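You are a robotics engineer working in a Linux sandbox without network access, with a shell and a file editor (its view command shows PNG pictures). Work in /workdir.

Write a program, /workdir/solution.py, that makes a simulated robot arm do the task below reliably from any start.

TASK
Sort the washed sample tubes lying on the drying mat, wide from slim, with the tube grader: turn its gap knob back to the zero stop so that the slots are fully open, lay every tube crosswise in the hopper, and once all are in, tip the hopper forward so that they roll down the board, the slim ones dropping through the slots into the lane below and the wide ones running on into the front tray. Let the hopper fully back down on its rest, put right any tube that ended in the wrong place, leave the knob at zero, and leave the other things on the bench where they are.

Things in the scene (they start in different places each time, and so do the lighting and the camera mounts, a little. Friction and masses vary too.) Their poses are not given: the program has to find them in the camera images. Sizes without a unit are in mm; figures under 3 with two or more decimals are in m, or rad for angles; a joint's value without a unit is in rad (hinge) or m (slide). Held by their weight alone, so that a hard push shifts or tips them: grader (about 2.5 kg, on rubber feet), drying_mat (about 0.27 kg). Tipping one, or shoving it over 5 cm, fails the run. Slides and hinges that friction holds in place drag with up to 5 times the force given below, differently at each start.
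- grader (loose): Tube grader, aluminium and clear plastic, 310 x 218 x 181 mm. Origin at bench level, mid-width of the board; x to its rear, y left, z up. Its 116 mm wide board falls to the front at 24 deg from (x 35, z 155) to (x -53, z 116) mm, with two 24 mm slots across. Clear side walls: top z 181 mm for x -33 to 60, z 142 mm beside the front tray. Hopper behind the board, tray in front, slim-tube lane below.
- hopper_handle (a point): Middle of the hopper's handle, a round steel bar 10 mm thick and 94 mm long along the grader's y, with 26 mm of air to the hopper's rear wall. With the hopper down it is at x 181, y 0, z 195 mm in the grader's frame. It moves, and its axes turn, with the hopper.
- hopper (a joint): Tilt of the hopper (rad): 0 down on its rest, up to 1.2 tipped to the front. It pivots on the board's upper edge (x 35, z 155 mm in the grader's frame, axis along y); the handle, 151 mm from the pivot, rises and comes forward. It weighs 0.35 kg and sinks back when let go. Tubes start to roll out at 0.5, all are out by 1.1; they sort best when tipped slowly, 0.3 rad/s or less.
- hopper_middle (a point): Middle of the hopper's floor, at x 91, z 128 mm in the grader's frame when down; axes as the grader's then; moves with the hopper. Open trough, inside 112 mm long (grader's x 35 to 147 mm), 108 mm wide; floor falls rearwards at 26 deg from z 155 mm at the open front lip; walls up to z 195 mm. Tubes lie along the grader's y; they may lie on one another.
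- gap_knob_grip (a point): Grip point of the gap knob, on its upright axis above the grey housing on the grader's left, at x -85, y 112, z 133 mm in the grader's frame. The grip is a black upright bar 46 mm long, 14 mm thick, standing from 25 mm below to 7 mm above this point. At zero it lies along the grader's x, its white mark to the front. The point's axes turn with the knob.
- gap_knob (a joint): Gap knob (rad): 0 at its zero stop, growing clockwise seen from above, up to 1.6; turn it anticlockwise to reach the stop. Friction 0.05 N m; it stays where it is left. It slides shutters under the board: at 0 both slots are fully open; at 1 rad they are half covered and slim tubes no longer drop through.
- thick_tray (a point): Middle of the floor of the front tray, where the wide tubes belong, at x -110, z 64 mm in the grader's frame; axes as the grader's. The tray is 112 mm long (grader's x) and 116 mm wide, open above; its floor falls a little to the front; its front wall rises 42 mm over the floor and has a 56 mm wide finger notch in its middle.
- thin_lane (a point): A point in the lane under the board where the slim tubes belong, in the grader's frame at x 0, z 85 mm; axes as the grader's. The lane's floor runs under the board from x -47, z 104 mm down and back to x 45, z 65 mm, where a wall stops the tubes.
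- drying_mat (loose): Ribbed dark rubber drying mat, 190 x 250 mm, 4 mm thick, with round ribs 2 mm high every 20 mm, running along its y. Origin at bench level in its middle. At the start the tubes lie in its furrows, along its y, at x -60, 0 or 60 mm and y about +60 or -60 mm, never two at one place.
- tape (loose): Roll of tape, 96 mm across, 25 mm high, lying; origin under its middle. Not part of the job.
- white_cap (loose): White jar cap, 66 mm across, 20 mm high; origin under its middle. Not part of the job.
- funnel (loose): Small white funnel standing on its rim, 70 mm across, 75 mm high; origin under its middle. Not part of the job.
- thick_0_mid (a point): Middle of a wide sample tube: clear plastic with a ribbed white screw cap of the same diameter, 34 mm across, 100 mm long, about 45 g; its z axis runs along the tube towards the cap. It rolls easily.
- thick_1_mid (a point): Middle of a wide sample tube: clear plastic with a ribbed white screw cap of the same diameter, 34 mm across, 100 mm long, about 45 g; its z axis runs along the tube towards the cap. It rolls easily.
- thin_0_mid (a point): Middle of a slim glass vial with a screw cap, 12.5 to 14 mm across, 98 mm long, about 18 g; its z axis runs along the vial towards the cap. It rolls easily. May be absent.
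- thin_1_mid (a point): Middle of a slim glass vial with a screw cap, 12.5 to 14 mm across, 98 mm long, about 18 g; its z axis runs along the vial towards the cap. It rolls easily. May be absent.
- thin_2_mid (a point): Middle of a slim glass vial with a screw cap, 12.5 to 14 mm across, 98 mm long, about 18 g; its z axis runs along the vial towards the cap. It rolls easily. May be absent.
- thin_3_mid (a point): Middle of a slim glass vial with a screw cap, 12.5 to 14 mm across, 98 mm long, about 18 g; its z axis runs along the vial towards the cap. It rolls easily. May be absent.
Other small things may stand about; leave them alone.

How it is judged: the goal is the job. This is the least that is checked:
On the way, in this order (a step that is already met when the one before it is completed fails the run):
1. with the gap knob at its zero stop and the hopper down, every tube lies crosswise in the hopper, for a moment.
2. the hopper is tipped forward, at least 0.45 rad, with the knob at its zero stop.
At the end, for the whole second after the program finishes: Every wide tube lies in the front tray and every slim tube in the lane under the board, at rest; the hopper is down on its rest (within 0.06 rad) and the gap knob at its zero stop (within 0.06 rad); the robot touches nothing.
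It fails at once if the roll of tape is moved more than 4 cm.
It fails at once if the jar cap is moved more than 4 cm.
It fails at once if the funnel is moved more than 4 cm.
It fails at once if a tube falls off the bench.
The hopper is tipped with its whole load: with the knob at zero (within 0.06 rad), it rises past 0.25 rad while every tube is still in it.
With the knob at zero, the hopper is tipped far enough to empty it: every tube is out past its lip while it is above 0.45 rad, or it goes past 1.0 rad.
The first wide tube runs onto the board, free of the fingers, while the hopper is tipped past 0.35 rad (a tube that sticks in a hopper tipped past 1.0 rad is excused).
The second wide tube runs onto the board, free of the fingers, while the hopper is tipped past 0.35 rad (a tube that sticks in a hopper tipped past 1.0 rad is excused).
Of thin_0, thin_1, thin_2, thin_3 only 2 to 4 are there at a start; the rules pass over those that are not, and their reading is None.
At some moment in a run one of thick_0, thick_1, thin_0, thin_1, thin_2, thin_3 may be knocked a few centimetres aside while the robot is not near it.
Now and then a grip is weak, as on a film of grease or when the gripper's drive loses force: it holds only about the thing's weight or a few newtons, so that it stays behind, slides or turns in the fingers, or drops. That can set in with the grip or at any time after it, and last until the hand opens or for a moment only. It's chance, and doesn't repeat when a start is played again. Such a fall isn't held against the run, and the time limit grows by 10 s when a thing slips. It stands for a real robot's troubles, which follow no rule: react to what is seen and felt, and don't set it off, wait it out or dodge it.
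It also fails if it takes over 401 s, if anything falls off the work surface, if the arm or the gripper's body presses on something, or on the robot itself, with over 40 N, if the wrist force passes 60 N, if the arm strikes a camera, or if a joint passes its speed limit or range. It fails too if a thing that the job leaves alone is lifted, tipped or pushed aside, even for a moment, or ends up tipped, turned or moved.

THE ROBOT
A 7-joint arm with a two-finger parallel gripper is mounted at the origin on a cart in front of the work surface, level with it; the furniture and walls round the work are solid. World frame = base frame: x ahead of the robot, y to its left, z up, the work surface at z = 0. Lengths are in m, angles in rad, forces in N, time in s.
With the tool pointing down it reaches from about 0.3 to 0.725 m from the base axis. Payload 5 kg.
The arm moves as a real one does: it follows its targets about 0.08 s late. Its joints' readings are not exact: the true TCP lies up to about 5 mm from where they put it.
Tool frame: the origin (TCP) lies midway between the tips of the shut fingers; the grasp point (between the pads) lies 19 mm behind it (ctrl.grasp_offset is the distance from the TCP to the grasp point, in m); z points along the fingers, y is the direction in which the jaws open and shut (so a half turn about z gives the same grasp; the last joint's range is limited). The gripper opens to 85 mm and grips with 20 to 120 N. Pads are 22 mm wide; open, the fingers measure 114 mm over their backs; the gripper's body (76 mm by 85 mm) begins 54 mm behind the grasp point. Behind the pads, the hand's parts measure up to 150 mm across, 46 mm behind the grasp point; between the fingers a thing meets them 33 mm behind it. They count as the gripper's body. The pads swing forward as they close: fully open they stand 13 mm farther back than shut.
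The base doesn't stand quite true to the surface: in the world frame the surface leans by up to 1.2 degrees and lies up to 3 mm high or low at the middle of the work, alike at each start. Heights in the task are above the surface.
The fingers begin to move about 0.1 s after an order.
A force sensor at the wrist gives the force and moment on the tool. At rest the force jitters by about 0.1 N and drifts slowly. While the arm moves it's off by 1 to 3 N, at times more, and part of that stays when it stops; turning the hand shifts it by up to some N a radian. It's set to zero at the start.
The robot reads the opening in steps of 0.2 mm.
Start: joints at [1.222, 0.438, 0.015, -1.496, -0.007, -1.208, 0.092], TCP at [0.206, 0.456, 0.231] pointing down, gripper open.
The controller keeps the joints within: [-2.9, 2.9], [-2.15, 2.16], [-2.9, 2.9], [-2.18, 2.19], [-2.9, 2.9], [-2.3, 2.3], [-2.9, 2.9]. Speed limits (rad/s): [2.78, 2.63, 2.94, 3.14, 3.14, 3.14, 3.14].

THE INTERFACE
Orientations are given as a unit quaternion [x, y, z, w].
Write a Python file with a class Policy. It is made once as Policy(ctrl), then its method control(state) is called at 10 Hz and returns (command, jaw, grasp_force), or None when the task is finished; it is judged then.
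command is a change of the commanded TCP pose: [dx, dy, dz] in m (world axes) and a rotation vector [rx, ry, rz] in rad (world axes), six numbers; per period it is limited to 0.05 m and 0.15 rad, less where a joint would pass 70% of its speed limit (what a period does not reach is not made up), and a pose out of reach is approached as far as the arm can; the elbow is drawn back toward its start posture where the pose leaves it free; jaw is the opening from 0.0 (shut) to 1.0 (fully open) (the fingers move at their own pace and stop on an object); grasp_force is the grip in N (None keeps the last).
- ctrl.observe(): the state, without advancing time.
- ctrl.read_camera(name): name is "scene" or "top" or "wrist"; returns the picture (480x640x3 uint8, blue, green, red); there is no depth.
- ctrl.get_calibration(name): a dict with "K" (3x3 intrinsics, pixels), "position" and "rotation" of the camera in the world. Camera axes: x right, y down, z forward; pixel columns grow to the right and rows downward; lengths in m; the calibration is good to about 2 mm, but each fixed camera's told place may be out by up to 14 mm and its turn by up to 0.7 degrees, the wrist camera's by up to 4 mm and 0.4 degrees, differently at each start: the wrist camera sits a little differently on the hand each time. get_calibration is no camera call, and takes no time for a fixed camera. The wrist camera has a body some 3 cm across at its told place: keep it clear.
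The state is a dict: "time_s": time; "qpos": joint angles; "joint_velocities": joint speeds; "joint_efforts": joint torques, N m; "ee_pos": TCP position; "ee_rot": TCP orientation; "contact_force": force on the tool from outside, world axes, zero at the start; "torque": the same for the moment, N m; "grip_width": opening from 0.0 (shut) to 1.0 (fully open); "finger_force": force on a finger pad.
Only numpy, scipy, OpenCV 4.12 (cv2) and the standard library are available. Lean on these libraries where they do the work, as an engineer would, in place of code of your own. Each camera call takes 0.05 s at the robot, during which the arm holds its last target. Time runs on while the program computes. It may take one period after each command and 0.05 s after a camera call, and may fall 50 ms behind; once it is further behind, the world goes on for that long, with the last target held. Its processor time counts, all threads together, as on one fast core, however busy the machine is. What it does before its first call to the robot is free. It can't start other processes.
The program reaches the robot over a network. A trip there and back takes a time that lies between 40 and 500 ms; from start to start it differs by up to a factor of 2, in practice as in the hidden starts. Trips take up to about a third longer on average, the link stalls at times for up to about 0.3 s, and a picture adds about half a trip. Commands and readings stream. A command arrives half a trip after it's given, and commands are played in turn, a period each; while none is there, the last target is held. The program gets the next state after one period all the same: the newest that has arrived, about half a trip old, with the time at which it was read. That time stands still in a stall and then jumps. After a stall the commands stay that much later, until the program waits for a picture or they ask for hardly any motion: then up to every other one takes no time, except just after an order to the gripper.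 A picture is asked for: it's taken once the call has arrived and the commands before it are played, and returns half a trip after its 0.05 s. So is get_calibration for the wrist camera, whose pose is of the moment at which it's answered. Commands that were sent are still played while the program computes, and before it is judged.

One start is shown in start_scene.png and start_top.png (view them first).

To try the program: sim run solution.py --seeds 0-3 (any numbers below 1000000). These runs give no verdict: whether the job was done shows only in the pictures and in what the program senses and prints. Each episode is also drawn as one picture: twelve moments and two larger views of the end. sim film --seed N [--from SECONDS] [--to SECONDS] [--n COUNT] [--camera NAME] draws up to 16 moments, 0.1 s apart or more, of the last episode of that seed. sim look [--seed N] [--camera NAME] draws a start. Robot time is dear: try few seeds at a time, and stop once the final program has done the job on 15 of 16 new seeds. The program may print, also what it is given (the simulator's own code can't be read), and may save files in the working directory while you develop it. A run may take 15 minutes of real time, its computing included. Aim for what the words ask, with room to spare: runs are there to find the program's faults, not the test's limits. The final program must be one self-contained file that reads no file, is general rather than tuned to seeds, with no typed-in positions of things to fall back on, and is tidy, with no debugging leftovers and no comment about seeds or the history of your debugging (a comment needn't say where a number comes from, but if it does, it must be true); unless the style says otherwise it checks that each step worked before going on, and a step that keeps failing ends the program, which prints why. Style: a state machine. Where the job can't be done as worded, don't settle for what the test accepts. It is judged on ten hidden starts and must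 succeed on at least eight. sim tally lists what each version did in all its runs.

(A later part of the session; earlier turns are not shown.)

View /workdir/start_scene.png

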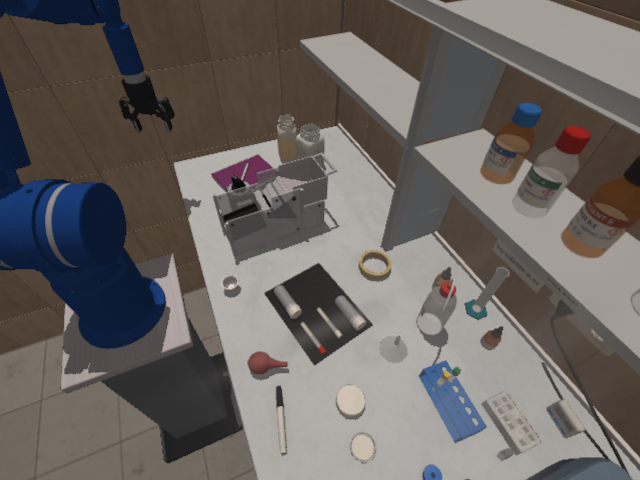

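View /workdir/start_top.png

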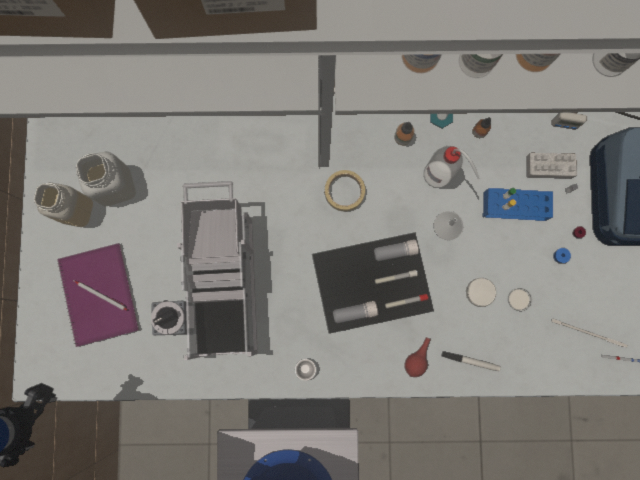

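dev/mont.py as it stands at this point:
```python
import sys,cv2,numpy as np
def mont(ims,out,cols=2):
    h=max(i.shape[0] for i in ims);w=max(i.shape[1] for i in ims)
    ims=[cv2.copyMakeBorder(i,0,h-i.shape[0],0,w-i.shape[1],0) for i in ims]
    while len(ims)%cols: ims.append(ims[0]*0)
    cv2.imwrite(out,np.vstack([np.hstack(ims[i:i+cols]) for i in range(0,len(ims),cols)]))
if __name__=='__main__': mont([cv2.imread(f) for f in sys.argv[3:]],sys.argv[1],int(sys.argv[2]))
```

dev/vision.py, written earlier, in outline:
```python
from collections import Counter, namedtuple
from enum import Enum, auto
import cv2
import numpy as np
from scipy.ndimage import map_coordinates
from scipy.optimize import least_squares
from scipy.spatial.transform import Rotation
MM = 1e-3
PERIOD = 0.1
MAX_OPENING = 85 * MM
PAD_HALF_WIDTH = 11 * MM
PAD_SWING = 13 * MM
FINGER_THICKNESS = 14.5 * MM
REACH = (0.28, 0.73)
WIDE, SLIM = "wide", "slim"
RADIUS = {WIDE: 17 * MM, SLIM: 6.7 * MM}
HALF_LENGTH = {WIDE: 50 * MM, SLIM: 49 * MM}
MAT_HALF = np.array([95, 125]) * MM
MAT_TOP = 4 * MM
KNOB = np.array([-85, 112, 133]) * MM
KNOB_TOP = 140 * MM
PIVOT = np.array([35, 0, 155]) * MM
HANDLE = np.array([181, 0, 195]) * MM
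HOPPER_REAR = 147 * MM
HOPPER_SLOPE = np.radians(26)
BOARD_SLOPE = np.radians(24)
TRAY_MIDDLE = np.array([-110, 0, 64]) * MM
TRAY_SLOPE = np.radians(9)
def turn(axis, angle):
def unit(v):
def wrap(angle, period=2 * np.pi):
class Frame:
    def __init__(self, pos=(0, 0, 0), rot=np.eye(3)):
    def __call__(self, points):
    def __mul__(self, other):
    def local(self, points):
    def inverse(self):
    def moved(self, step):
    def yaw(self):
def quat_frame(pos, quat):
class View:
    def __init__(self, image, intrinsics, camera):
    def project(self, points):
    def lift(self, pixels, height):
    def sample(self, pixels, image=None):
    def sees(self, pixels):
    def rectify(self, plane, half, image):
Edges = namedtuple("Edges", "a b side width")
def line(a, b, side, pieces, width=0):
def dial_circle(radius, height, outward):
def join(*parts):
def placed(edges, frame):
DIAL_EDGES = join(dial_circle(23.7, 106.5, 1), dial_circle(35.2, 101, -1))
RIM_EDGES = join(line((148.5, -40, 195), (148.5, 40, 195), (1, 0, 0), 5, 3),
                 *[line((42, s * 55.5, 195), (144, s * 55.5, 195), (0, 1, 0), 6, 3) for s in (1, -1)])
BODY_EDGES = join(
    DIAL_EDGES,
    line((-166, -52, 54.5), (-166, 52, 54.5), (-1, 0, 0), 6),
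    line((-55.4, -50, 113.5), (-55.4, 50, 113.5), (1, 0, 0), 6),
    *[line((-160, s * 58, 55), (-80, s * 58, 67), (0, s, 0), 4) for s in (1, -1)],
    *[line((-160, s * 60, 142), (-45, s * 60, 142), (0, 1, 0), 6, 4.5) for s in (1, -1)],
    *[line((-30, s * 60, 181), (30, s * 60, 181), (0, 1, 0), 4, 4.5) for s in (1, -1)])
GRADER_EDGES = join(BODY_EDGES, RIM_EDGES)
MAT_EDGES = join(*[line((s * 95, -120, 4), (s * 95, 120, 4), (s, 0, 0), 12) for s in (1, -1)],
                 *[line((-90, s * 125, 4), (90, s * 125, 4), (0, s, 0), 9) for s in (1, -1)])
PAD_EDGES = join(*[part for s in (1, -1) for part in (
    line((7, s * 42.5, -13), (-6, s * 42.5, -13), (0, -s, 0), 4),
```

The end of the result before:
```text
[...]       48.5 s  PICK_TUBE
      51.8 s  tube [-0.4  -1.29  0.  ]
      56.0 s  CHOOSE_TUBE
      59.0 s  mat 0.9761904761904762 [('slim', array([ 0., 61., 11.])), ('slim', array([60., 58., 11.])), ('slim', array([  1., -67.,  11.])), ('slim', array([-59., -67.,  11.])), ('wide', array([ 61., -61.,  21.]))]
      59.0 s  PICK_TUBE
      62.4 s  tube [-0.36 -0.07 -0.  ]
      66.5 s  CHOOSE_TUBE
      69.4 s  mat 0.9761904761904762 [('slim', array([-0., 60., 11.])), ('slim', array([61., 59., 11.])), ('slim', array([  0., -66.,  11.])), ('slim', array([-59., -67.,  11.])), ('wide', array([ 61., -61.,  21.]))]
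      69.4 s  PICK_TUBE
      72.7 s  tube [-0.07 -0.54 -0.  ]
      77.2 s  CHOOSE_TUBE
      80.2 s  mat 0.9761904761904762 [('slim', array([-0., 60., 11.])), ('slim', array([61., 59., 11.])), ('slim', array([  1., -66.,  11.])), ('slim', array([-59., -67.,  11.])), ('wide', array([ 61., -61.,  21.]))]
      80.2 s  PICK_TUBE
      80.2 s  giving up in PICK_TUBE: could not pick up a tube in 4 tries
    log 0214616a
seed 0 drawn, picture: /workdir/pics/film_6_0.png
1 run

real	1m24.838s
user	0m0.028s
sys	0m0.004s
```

```bash
cd /workdir/dev; cat > lg.py <<'E'
import sys,pickle,numpy as np,cv2
from mont import mont
from vision import *
np.set_printoptions(precision=1,suppress=True,linewidth=200)
def load(n): return pickle.load(open(f'/workdir/dev/data/{n}.pkl','rb'))
def view(d):
    v=View(d['image'],d['K'],Frame(*d['cam']));v.usable=np.unpackbits(d['usable']).reshape(480,640);return v
def draw(im,v,E,col=(0,0,255)):
    for a,b in zip(v.project(E.a),v.project(E.b)): cv2.line(im,tuple((a*16).astype(int)),tuple((b*16).astype(int)),col,1,cv2.LINE_AA,4)
def show(f): return np.r_[f.pos*1000,Rotation.from_matrix(f.rot).as_euler('ZYX')*1000]
if __name__=='__main__':
    L=load(sys.argv[1])
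    if sys.argv[2]=='l':
        print([(i,round(d['t']),d['state']) for i,d in enumerate(L['views'])])
    if sys.argv[2]=='v':
        ims=[]
        for i in sys.argv[3:]:
            d=L['views'][int(i)];im=d['image'].copy()
            cv2.drawContours(im,cv2.findContours(1-view(d).usable,cv2.RETR_LIST,cv2.CHAIN_APPROX_NONE)[0],-1,(0,120,0))
            cv2.putText(im,f"{i} {d['t']:.0f} {d['state']}",(5,20),0,.6,(0,0,255),2);ims.append(im)
        mont(ims,'/workdir/m1.png',3 if len(ims)>4 else 2)
    if sys.argv[2]=='t':
        a,b=map(float,sys.argv[3:5]);k=int(sys.argv[5]) if len(sys.argv)>5 else 1
        for r in [r for r in L['trace'] if a<=r[1]<=b][::k]:
            r=np.array(r[1:]);print('%.1f'%r[0],r[1:4]*1000,'err',(r[1:4]-r[4:7])*1000,'yaw %.2f lean %.2f'%tuple(r[7:9]),'F',r[9:12],'T',np.round(r[12:15]*10,1),'w',r[15:17])
E
python3 lg.py 0214616a l; python3 lg.py 0214616a v 2 3 4 5 6 7;python3 lg.py 0214616a t 13 23 3; python3 lg.py 0214616a t 41 46.5
```

View /workdir/m1.png

```text
[(0, 0, 'SURVEY'), (1, 6, 'MEASURE_GRADER'), (2, 10, 'CHECK_KNOB'), (3, 25, 'CHECK_KNOB'), (4, 30, 'CHOOSE_TUBE'), (5, 41, 'PICK_TUBE'), (6, 48, 'CHOOSE_TUBE'), (7, 52, 'PICK_TUBE'), (8, 59, 'CHOOSE_TUBE'), (9, 62, 'PICK_TUBE'), (10, 69, 'CHOOSE_TUBE'), (11, 73, 'PICK_TUBE'), (12, 80, 'CHOOSE_TUBE')]
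13.1 [418.8 249.4 162.1] err [ 1.6  1.5 -0.9] yaw -1.28 lean 0.00 F [ 0.6 -1.2 -0. ] T [-0.3 -0.2 -0. ] w [38.1  0. ]
13.4 [417.7 248.5 163.5] err [0.5 0.6 0.5] yaw -1.28 lean 0.00 F [-0.  -1.2 -0.1] T [-0.6  0.1 -0.1] w [38.1  0. ]
13.7 [417.5 248.2 163.5] err [0.2 0.2 8.1] yaw -1.28 lean 0.00 F [-0.1 -1.1 -0. ] T [-0.3  0.  -0.2] w [38.1  0. ]
14.0 [417.8 248.6 161.1] err [ 0.6  0.4 17.2] yaw -1.28 lean 0.00 F [-0.7 -1.   1.1] T [-0.2  0.2 -0.2] w [38.1  0. ]
14.3 [418.4 249.3 153. ] err [ 1.2  0.9 20.5] yaw -1.28 lean 0.00 F [-0.2 -1.8  0. ] T [-0.4 -0.  -0.2] w [38.1  0. ]
14.6 [417.4 248.6 137.8] err [ 0.2  0.1 15.8] yaw -1.28 lean 0.00 F [-0.1 -1.5  0.1] T [-0.4 -0.  -0.2] w [38.1  0. ]
14.9 [417.4 248.8 126.2] err [0.2 0.3 5.1] yaw -1.28 lean 0.00 F [-0.1 -1.9 -0.7] T [-0.5 -0.1 -0.1] w [38.1  0. ]
15.1 [417.1 248.7 120.9] err [-0.1  0.1 -0.1] yaw -1.28 lean 0.00 F [-0.5 -1.   0.1] T [-0.5  0.  -0.1] w [38.1  0. ]
15.5 [416.6 248.3 119.4] err [-0.5 -0.3 -1.7] yaw -1.28 lean 0.00 F [-0.4 -1.2  0.2] T [-0.3  0.1 -0. ] w [38.1  0. ]
15.8 [417.  248.6 120.5] err [-0.2  0.  -0.5] yaw -1.28 lean 0.00 F [ 0.5 -1.2 -0.1] T [-0.3 -0.1 -0.1] w [34.4  0. ]
16.1 [417.4 248.9 121.6] err [0.3 0.3 0.5] yaw -1.28 lean 0.00 F [ 0.9 -0.5  0.4] T [ 1.5 -4.2 -0.5] w [13.1 38.9]
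16.4 [417.5 248.9 121.6] err [0.3 0.3 0.5] yaw -1.27 lean 0.00 F [ 0.1 -0.8  1.1] T [ 0.7 -3.1 -0.3] w [13.1 38.9]
16.7 [417.5 248.9 121.6] err [0.3 0.3 0.5] yaw -1.18 lean 0.00 F [ 0.  -0.3  1.5] T [ 1.3 -3.4 -0.6] w [13.1 39. ]
17.0 [417.4 248.8 121.6] err [0.2 0.3 0.5] yaw -1.03 lean 0.00 F [ 0.4 -1.6  3.1] T [ 0.5 -3.2 -0.8] w [13.1 39.2]
17.3 [417.2 248.7 121.6] err [0.  0.2 0.6] yaw -0.88 lean 0.00 F [-0.4 -1.7  3.1] T [-1.2 -2.4 -0.6] w [13.1 39.3]
17.5 [417.1 248.6 121.6] err [-0.1  0.   0.6] yaw -0.73 lean 0.00 F [-1.1 -1.7  2.9] T [-2.1 -0.8 -0.9] w [13.1 39.3]
17.9 [416.9 248.4 121.6] err [-0.3 -0.2  0.6] yaw -0.59 lean 0.00 F [-1.6 -2.3  4.8] T [-4.   0.6 -0.9] w [13.1 39.5]
18.2 [416.8 248.2 121.6] err [-0.4 -0.4  0.6] yaw -0.44 lean 0.00 F [-2.5 -3.7  5.2] T [-5.4  1.6 -0.8] w [13.1 39.6]
18.5 [416.7 248.  121.6] err [-0.5 -0.6  0.6] yaw -0.30 lean 0.00 F [-3.  -4.9  6.3] T [-6.8  2.2 -0.8] w [13.1 39.6]
18.8 [416.6 247.8 121.6] err [-0.5 -0.8  0.6] yaw -0.24 lean 0.00 F [-3.  -5.1  7.7] T [-9.   2.2 -0.8] w [13.1 39.6]
19.1 [416.6 247.6 121.6] err [-0.6 -0.9  0.6] yaw -0.22 lean 0.00 F [-3.3 -6.9  6.2] T [-11.1   1.4  -0.8] w [13.1 39.4]
19.4 [416.6 247.6 121.7] err [-0.6 -1.   0.6] yaw -0.18 lean 0.00 F [-2.5 -6.4  5.2] T [-10.9   0.5  -0.6] w [13.1 39.3]
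19.7 [417.  247.8 122.6] err [-0.2 -0.8  1.5] yaw -0.14 lean 0.00 F [  3.1  -3.2 -17.1] T [-5.7 -9.1 -0.6] w [13.1 36.1]
19.9 [417.4 249.3 121.9] err [0.2 0.8 0.9] yaw -0.11 lean 0.00 F [  1.5  -1.9 -14.8] T [-2.1 -6.8 -0.7] w [13.1 36.4]
20.3 [417.6 249.4 121.8] err [0.4 0.8 0.7] yaw -0.11 lean 0.00 F [-5.2 -3.1 -0.2] T [-5.8  6.6 -7.4] w [13.1 42.6]
20.5 [417.6 249.4 121.8] err [0.4 0.8 0.7] yaw -0.11 lean 0.00 F [-6.7 -3.4  1.4] T [-6.5 10.1 -8.5] w [13.1 44.4]
20.9 [417.7 249.5 121.7] err [0.5 0.9 0.7] yaw -0.11 lean 0.00 F [-8.7 -4.7  3.9] T [-8.7 13.7 -8.4] w [13.1 44.8]
21.2 [417.7 249.5 121.7] err [0.5 0.9 0.7] yaw -0.11 lean 0.00 F [-10.5  -5.    5.7] T [-10.2  17.1  -8.5] w [13.1 45. ]
21.5 [418.8 250.3 122. ] err [1.6 1.7 1. ] yaw -0.11 lean 0.00 F [ 0.2 -0.  -0.1] T [ 0.  -0.2 -0.3] w [38.1  0. ]
21.8 [417.8 249.2 121.6] err [ 0.6  0.6 -1.9] yaw -0.11 lean 0.00 F [ 0.7  0.2 -0.2] T [-0.  -0.3  0. ] w [38.1  0. ]
22.1 [417.4 249.  121.6] err [  0.3   0.4 -28.9] yaw -0.11 lean 0.00 F [ 0.7 -0.1 -0. ] T [ 0.  -0.3 -0. ] w [38.1  0. ]
22.4 [415.2 247.4 129.8] err [ -2.   -1.2 -47.7] yaw -0.11 lean 0.00 F [-0.1  0.8 -1. ] T [ 0.1 -0.  -0. ] w [38.1  0. ]
22.7 [416.9 248.6 162.2] err [  2.7  -0.2 -20.1] yaw -0.11 lean 0.00 F [ 0.  -1.1 -0.5] T [-0.1 -0.  -0.1] w [38.1  0. ]
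23.0 [417.9 249.4 181.7] err [ 22.5  -0.2 -15.2] yaw -0.13 lean 0.00 F [-0.1 -0.6 -0. ] T [-0.2 -0.2 -0.1] w [38.1  0. ]
41.6 [ 527.4 -161.3   83.8] err [-0.3 -0.2  0.6] yaw 1.66 lean 0.00 F [-0.4  0.7  0.1] T [ 0.2  0.3 -0.1] w [85.1  0. ]
41.7 [ 527.4 -161.3   83.8] err [-0.2 -1.4  2.1] yaw 1.66 lean 0.00 F [-0.6  0.5  0. ] T [ 0.2  0.2 -0. ] w [85.1  0. ]
41.8 [ 527.4 -161.3   83.8] err [-0.  -4.1  5.7] yaw 1.66 lean 0.00 F [-0.6  0.7  0.1] T [ 0.3  0.2 -0. ] w [85.1  0. ]
41.9 [ 527.4 -161.3   83.9] err [ 0.4 -8.7 11.5] yaw 1.66 lean 0.00 F [-0.5  0.3  0.1] T [0.1 0.1 0. ] w [82.7  0. ]
42.0 [ 527.9 -160.8   83.9] err [  1.3 -14.4  19.4] yaw 1.66 lean 0.00 F [-0.4  0.6 -0.5] T [ 0.1  0.2 -0. ] w [70.7  0. ]
42.1 [ 530.2 -159.8   83.3] err [  4.2 -20.4  27.9] yaw 1.66 lean 0.00 F [-0.  -0.2  0.3] T [ 0. -0.  0.] w [56.3  0. ]
42.1 [ 530.7 -158.9   82.5] err [  5.3 -26.7  36.1] yaw 1.66 lean 0.00 F [0.3 0.  0.3] T [-0.  -0.2 -0. ] w [51.4  0. ]
42.2 [ 530.3 -154.8   77.8] err [  5.3 -28.8  39.3] yaw 1.67 lean 0.00 F [1.2 0.3 0.9] T [ 0.   0.  -0.1] w [37.3  0. ]
42.4 [ 527.7 -148.2   68.1] err [  3.1 -26.7  35.5] yaw 1.67 lean 0.00 F [-0.1  0.1 -0. ] T [0.1 0.  0. ] w [26.4  0. ]
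42.5 [ 526.5 -139.    56. ] err [  2.  -20.3  26.9] yaw 1.67 lean 0.00 F [-0.7 -0.6 -0.2] T [-0. -0.  0.] w [26.4  0. ]
42.6 [ 525.7 -131.6   46.9] err [  1.3 -14.1  19.2] yaw 1.67 lean 0.00 F [-0.2  0.4  0.5] T [ 0.1 -0.   0. ] w [26.4  0. ]
42.7 [ 525.  -126.5   40.5] err [ 0.7 -9.3 13.3] yaw 1.67 lean 0.00 F [0.9 0.6 0.1] T [ 0.1 -0.  -0.2] w [26.4  0. ]
42.8 [ 524.5 -121.4   33.9] err [ 0.1 -4.1  6.6] yaw 1.67 lean 0.00 F [ 0.1  0.4 -0.2] T [ 0.4  0.  -0.1] w [26.4  0. ]
42.9 [ 524.3 -118.7   30.3] err [-0.1 -1.4  3. ] yaw 1.67 lean 0.00 F [ 0.1  0.8 -0.6] T [ 0.1  0.2 -0. ] w [26.4  0. ]
43.0 [ 524.4 -117.    28. ] err [0.1 0.2 0.7] yaw 1.67 lean 0.00 F [-0.4  0.3  0.2] T [0.2 0.2 0. ] w [26.4  0. ]
43.1 [ 524.6 -117.    27.9] err [0.2 0.3 0.6] yaw 1.67 lean 0.00 F [-0.5  0.3  0.2] T [ 0.   0.1 -0. ] w [26.4  0. ]
43.2 [ 524.6 -117.2   27.9] err [0.2 0.  0.7] yaw 1.67 lean 0.00 F [-0.5  0.   0.3] T [-0.   0.2 -0.1] w [26.4  0. ]
43.3 [ 524.5 -117.3   27.9] err [ 0.2 -0.1  1.4] yaw 1.67 lean 0.00 F [-0.6  0.2  0.2] T [-0.1  0.2 -0.1] w [26.4  0. ]
43.4 [ 524.5 -117.4   27.9] err [ 0.1 -0.1  3.5] yaw 1.67 lean 0.00 F [-0.5  0.2 -0.1] T [ 0.   0.  -0.1] w [26.4  0. ]
43.5 [ 524.4 -117.4   28. ] err [ 0.1 -0.1  6.3] yaw 1.67 lean 0.00 F [-0.5  0.3  0.1] T [ 0.1  0.2 -0.1] w [26.4  0. ]
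43.6 [ 524.5 -116.9   28. ] err [0.1 0.4 9.1] yaw 1.67 lean 0.00 F [-0.4  0.3  0.1] T [ 0.2  0.2 -0. ] w [26.4  0. ]
43.7 [ 524.5 -116.8   27.4] err [ 0.1  0.5 11.4] yaw 1.67 lean 0.00 F [-0.3  0.1  0.1] T [0.1 0.3 0.1] w [26.4  0. ]
43.8 [ 525.1 -116.9   25.7] err [ 0.7  0.3 12.5] yaw 1.67 lean 0.00 F [-0.5  0.2  0.8] T [ 0.  -0.  -0.2] w [26.4  0. ]
43.9 [ 525.2 -117.    23.5] err [ 0.9  0.3 13.2] yaw 1.67 lean 0.00 F [ 0.  -0.3  0.2] T [ 0.1 -0.  -0. ] w [26.4  0. ]
44.0 [ 524.5 -116.9   18.9] err [ 0.2  0.3 11.3] yaw 1.67 lean 0.00 F [-0.7 -0.2  0.3] T [-0.1  0.1  0. ] w [26.4  0. ]
44.1 [ 524.2 -116.9   16.6] err [-0.1  0.4 11.2] yaw 1.67 lean 0.00 F [-0.5  0.2 -0.3] T [ 0.2  0.1 -0.1] w [26.4  0. ]
44.2 [ 524.4 -116.9   14.5] err [0.  0.3 9.7] yaw 1.67 lean 0.00 F [-0.2  1.   0.5] T [-0.  0.  0.] w [26.4  0. ]
44.3 [ 524.6 -117.    12.1] err [0.2 0.3 7.3] yaw 1.67 lean 0.00 F [-0.2  0.2 -0.3] T [-0.1  0.2  0.1] w [26.4  0. ]
44.4 [ 524.5 -116.9    8.8] err [0.2 0.3 4.1] yaw 1.67 lean 0.00 F [-1.2  0.2 -0.4] T [0.1 0.2 0. ] w [26.4  0. ]
44.5 [ 524.6 -117.     6.2] err [0.2 0.3 1.4] yaw 1.67 lean 0.00 F [-1.9  4.4 34.5] T [ 8.3 -1.5  0.5] w [26.4 17.3]
44.6 [ 524.6 -117.     6. ] err [ 0.3  0.2 -0.7] yaw 1.67 lean 0.00 F [-3.9  6.1 40. ] T [12.4  0.8  0.9] w [26.4 19.9]
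44.7 [ 524.6 -117.     6. ] err [ 0.3  0.2 -6.3] yaw 1.67 lean 0.00 F [-4.1  6.2 38.3] T [12.2  1.3  1. ] w [26.4 19.2]
44.7 [ 524.6 -117.1    6. ] err [  0.3   0.2 -13.7] yaw 1.67 lean 0.00 F [-4.4  6.2 38. ] T [12.1  1.3  1. ] w [26.4 19.1]
44.9 [ 524.6 -117.     6. ] err [  0.3   0.2 -19.4] yaw 1.67 lean 0.00 F [-4.   4.6 37.5] T [9.1 0.9 0.8] w [26.4 18.8]
45.0 [ 524.6 -117.     6. ] err [  0.2   0.2 -21.2] yaw 1.67 lean 0.00 F [-2.5  4.5 36.5] T [ 9.1 -1.7  0.7] w [26.4 18.2]
45.1 [ 524.4 -116.9    6.5] err [  0.    0.3 -20.7] yaw 1.67 lean 0.00 F [ 2.1 -0.6  4.4] T [-0.7 -6.1 -0. ] w [26.4  2.4]
45.2 [ 520.8 -116.3   11.3] err [ -3.5   1.  -16. ] yaw 1.67 lean 0.00 F [-1.5 -0.2  0. ] T [0.1 0.3 0.1] w [26.4  0. ]
45.3 [ 520.  -116.2   15.8] err [ -4.3   1.1 -11.4] yaw 1.67 lean 0.00 F [-1.4  0.5 -0.1] T [0.3 0.3 0. ] w [26.4  0. ]
45.4 [ 523.4 -116.7   26.1] err [-1.   0.6 -1.2] yaw 1.67 lean 0.00 F [-0.2 -0.  -0.1] T [ 0. -0.  0.] w [26.4  0. ]
45.5 [ 524.4 -116.8   27.5] err [0.  0.4 0.2] yaw 1.67 lean 0.00 F [-0.5 -0.1  0.1] T [-0.1 -0.2  0.2] w [26.4  0. ]
45.5 [ 524.8 -116.9   28. ] err [0.4 0.4 0.7] yaw 1.67 lean 0.00 F [-0.4 -0.3 -0.3] T [-0.1 -0.   0. ] w [26.4  0. ]
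45.7 [ 524.6 -116.8   28.1] err [ 0.2  0.5 -0.1] yaw 1.67 lean 0.00 F [-1.  -0.1 -0.1] T [ 0.   0.2 -0.1] w [26.4  0. ]
45.8 [ 524.8 -116.8   28.2] err [ 0.5  0.5 -3.9] yaw 1.67 lean 0.00 F [-0.7  0.1 -0. ] T [ 0.1  0.1 -0.1] w [26.4  0. ]
45.9 [ 524.9 -116.8   28.3] err [  0.6   0.5 -12.9] yaw 1.67 lean 0.00 F [-0.7  0.1 -0.1] T [ 0.2  0.2 -0.1] w [26.4  0. ]
46.0 [ 524.9 -116.8   28.3] err [  0.6   0.5 -28.1] yaw 1.67 lean 0.00 F [-0.5  0.4 -0.2] T [ 0.2 -0.   0.1] w [26.4  0. ]
46.1 [ 524.3 -117.6   28.5] err [ -0.   -0.3 -48.4] yaw 1.67 lean 0.00 F [-0.9 -0.1  0.2] T [-0.   0.2  0. ] w [29.9  0. ]
46.2 [ 522.9 -117.5   29.1] err [ -1.4  -0.3 -71.3] yaw 1.67 lean 0.00 F [-0.5 -0.3 -0.2] T [0.1 0.2 0. ] w [44.6  0. ]
46.3 [ 521.7 -117.3   34.9] err [ -2.6  -0.1 -89.9] yaw 1.67 lean 0.00 F [-0.6 -0.3 -1.9] T [0.1 0.2 0. ] w [61.7  0. ]
46.4 [ 522.  -117.5   48.5] err [  -2.4   -0.2 -100.7] yaw 1.67 lean 0.00 F [ 0.4  2.4 -2.2] T [ 0.   0.2 -0.1] w [75.6  0. ]
```

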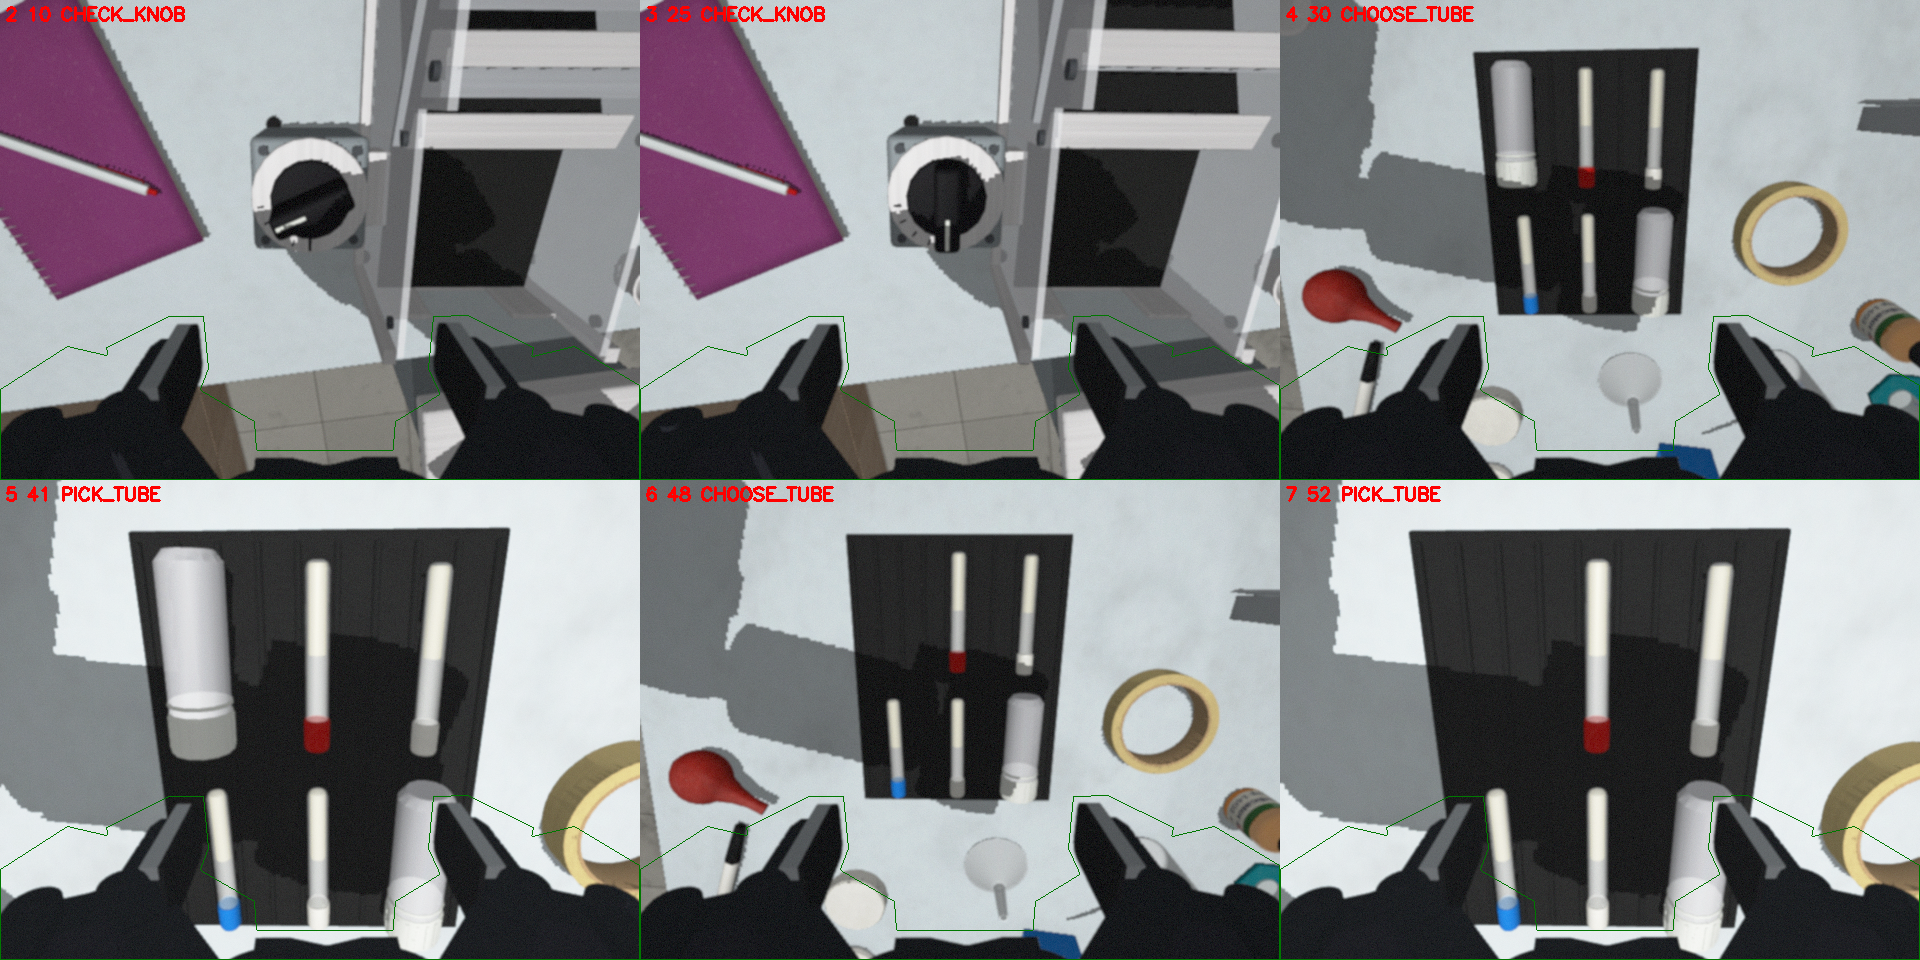

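```bash
cd /workdir; sim film --seed 0 --from 45.6 --to 50 --n 9 --camera top
```

```text
picture: /workdir/pics/part_0_0.png
```

View /workdir/pics/part_0_0.png

View /workdir/pics/film_6_0.png

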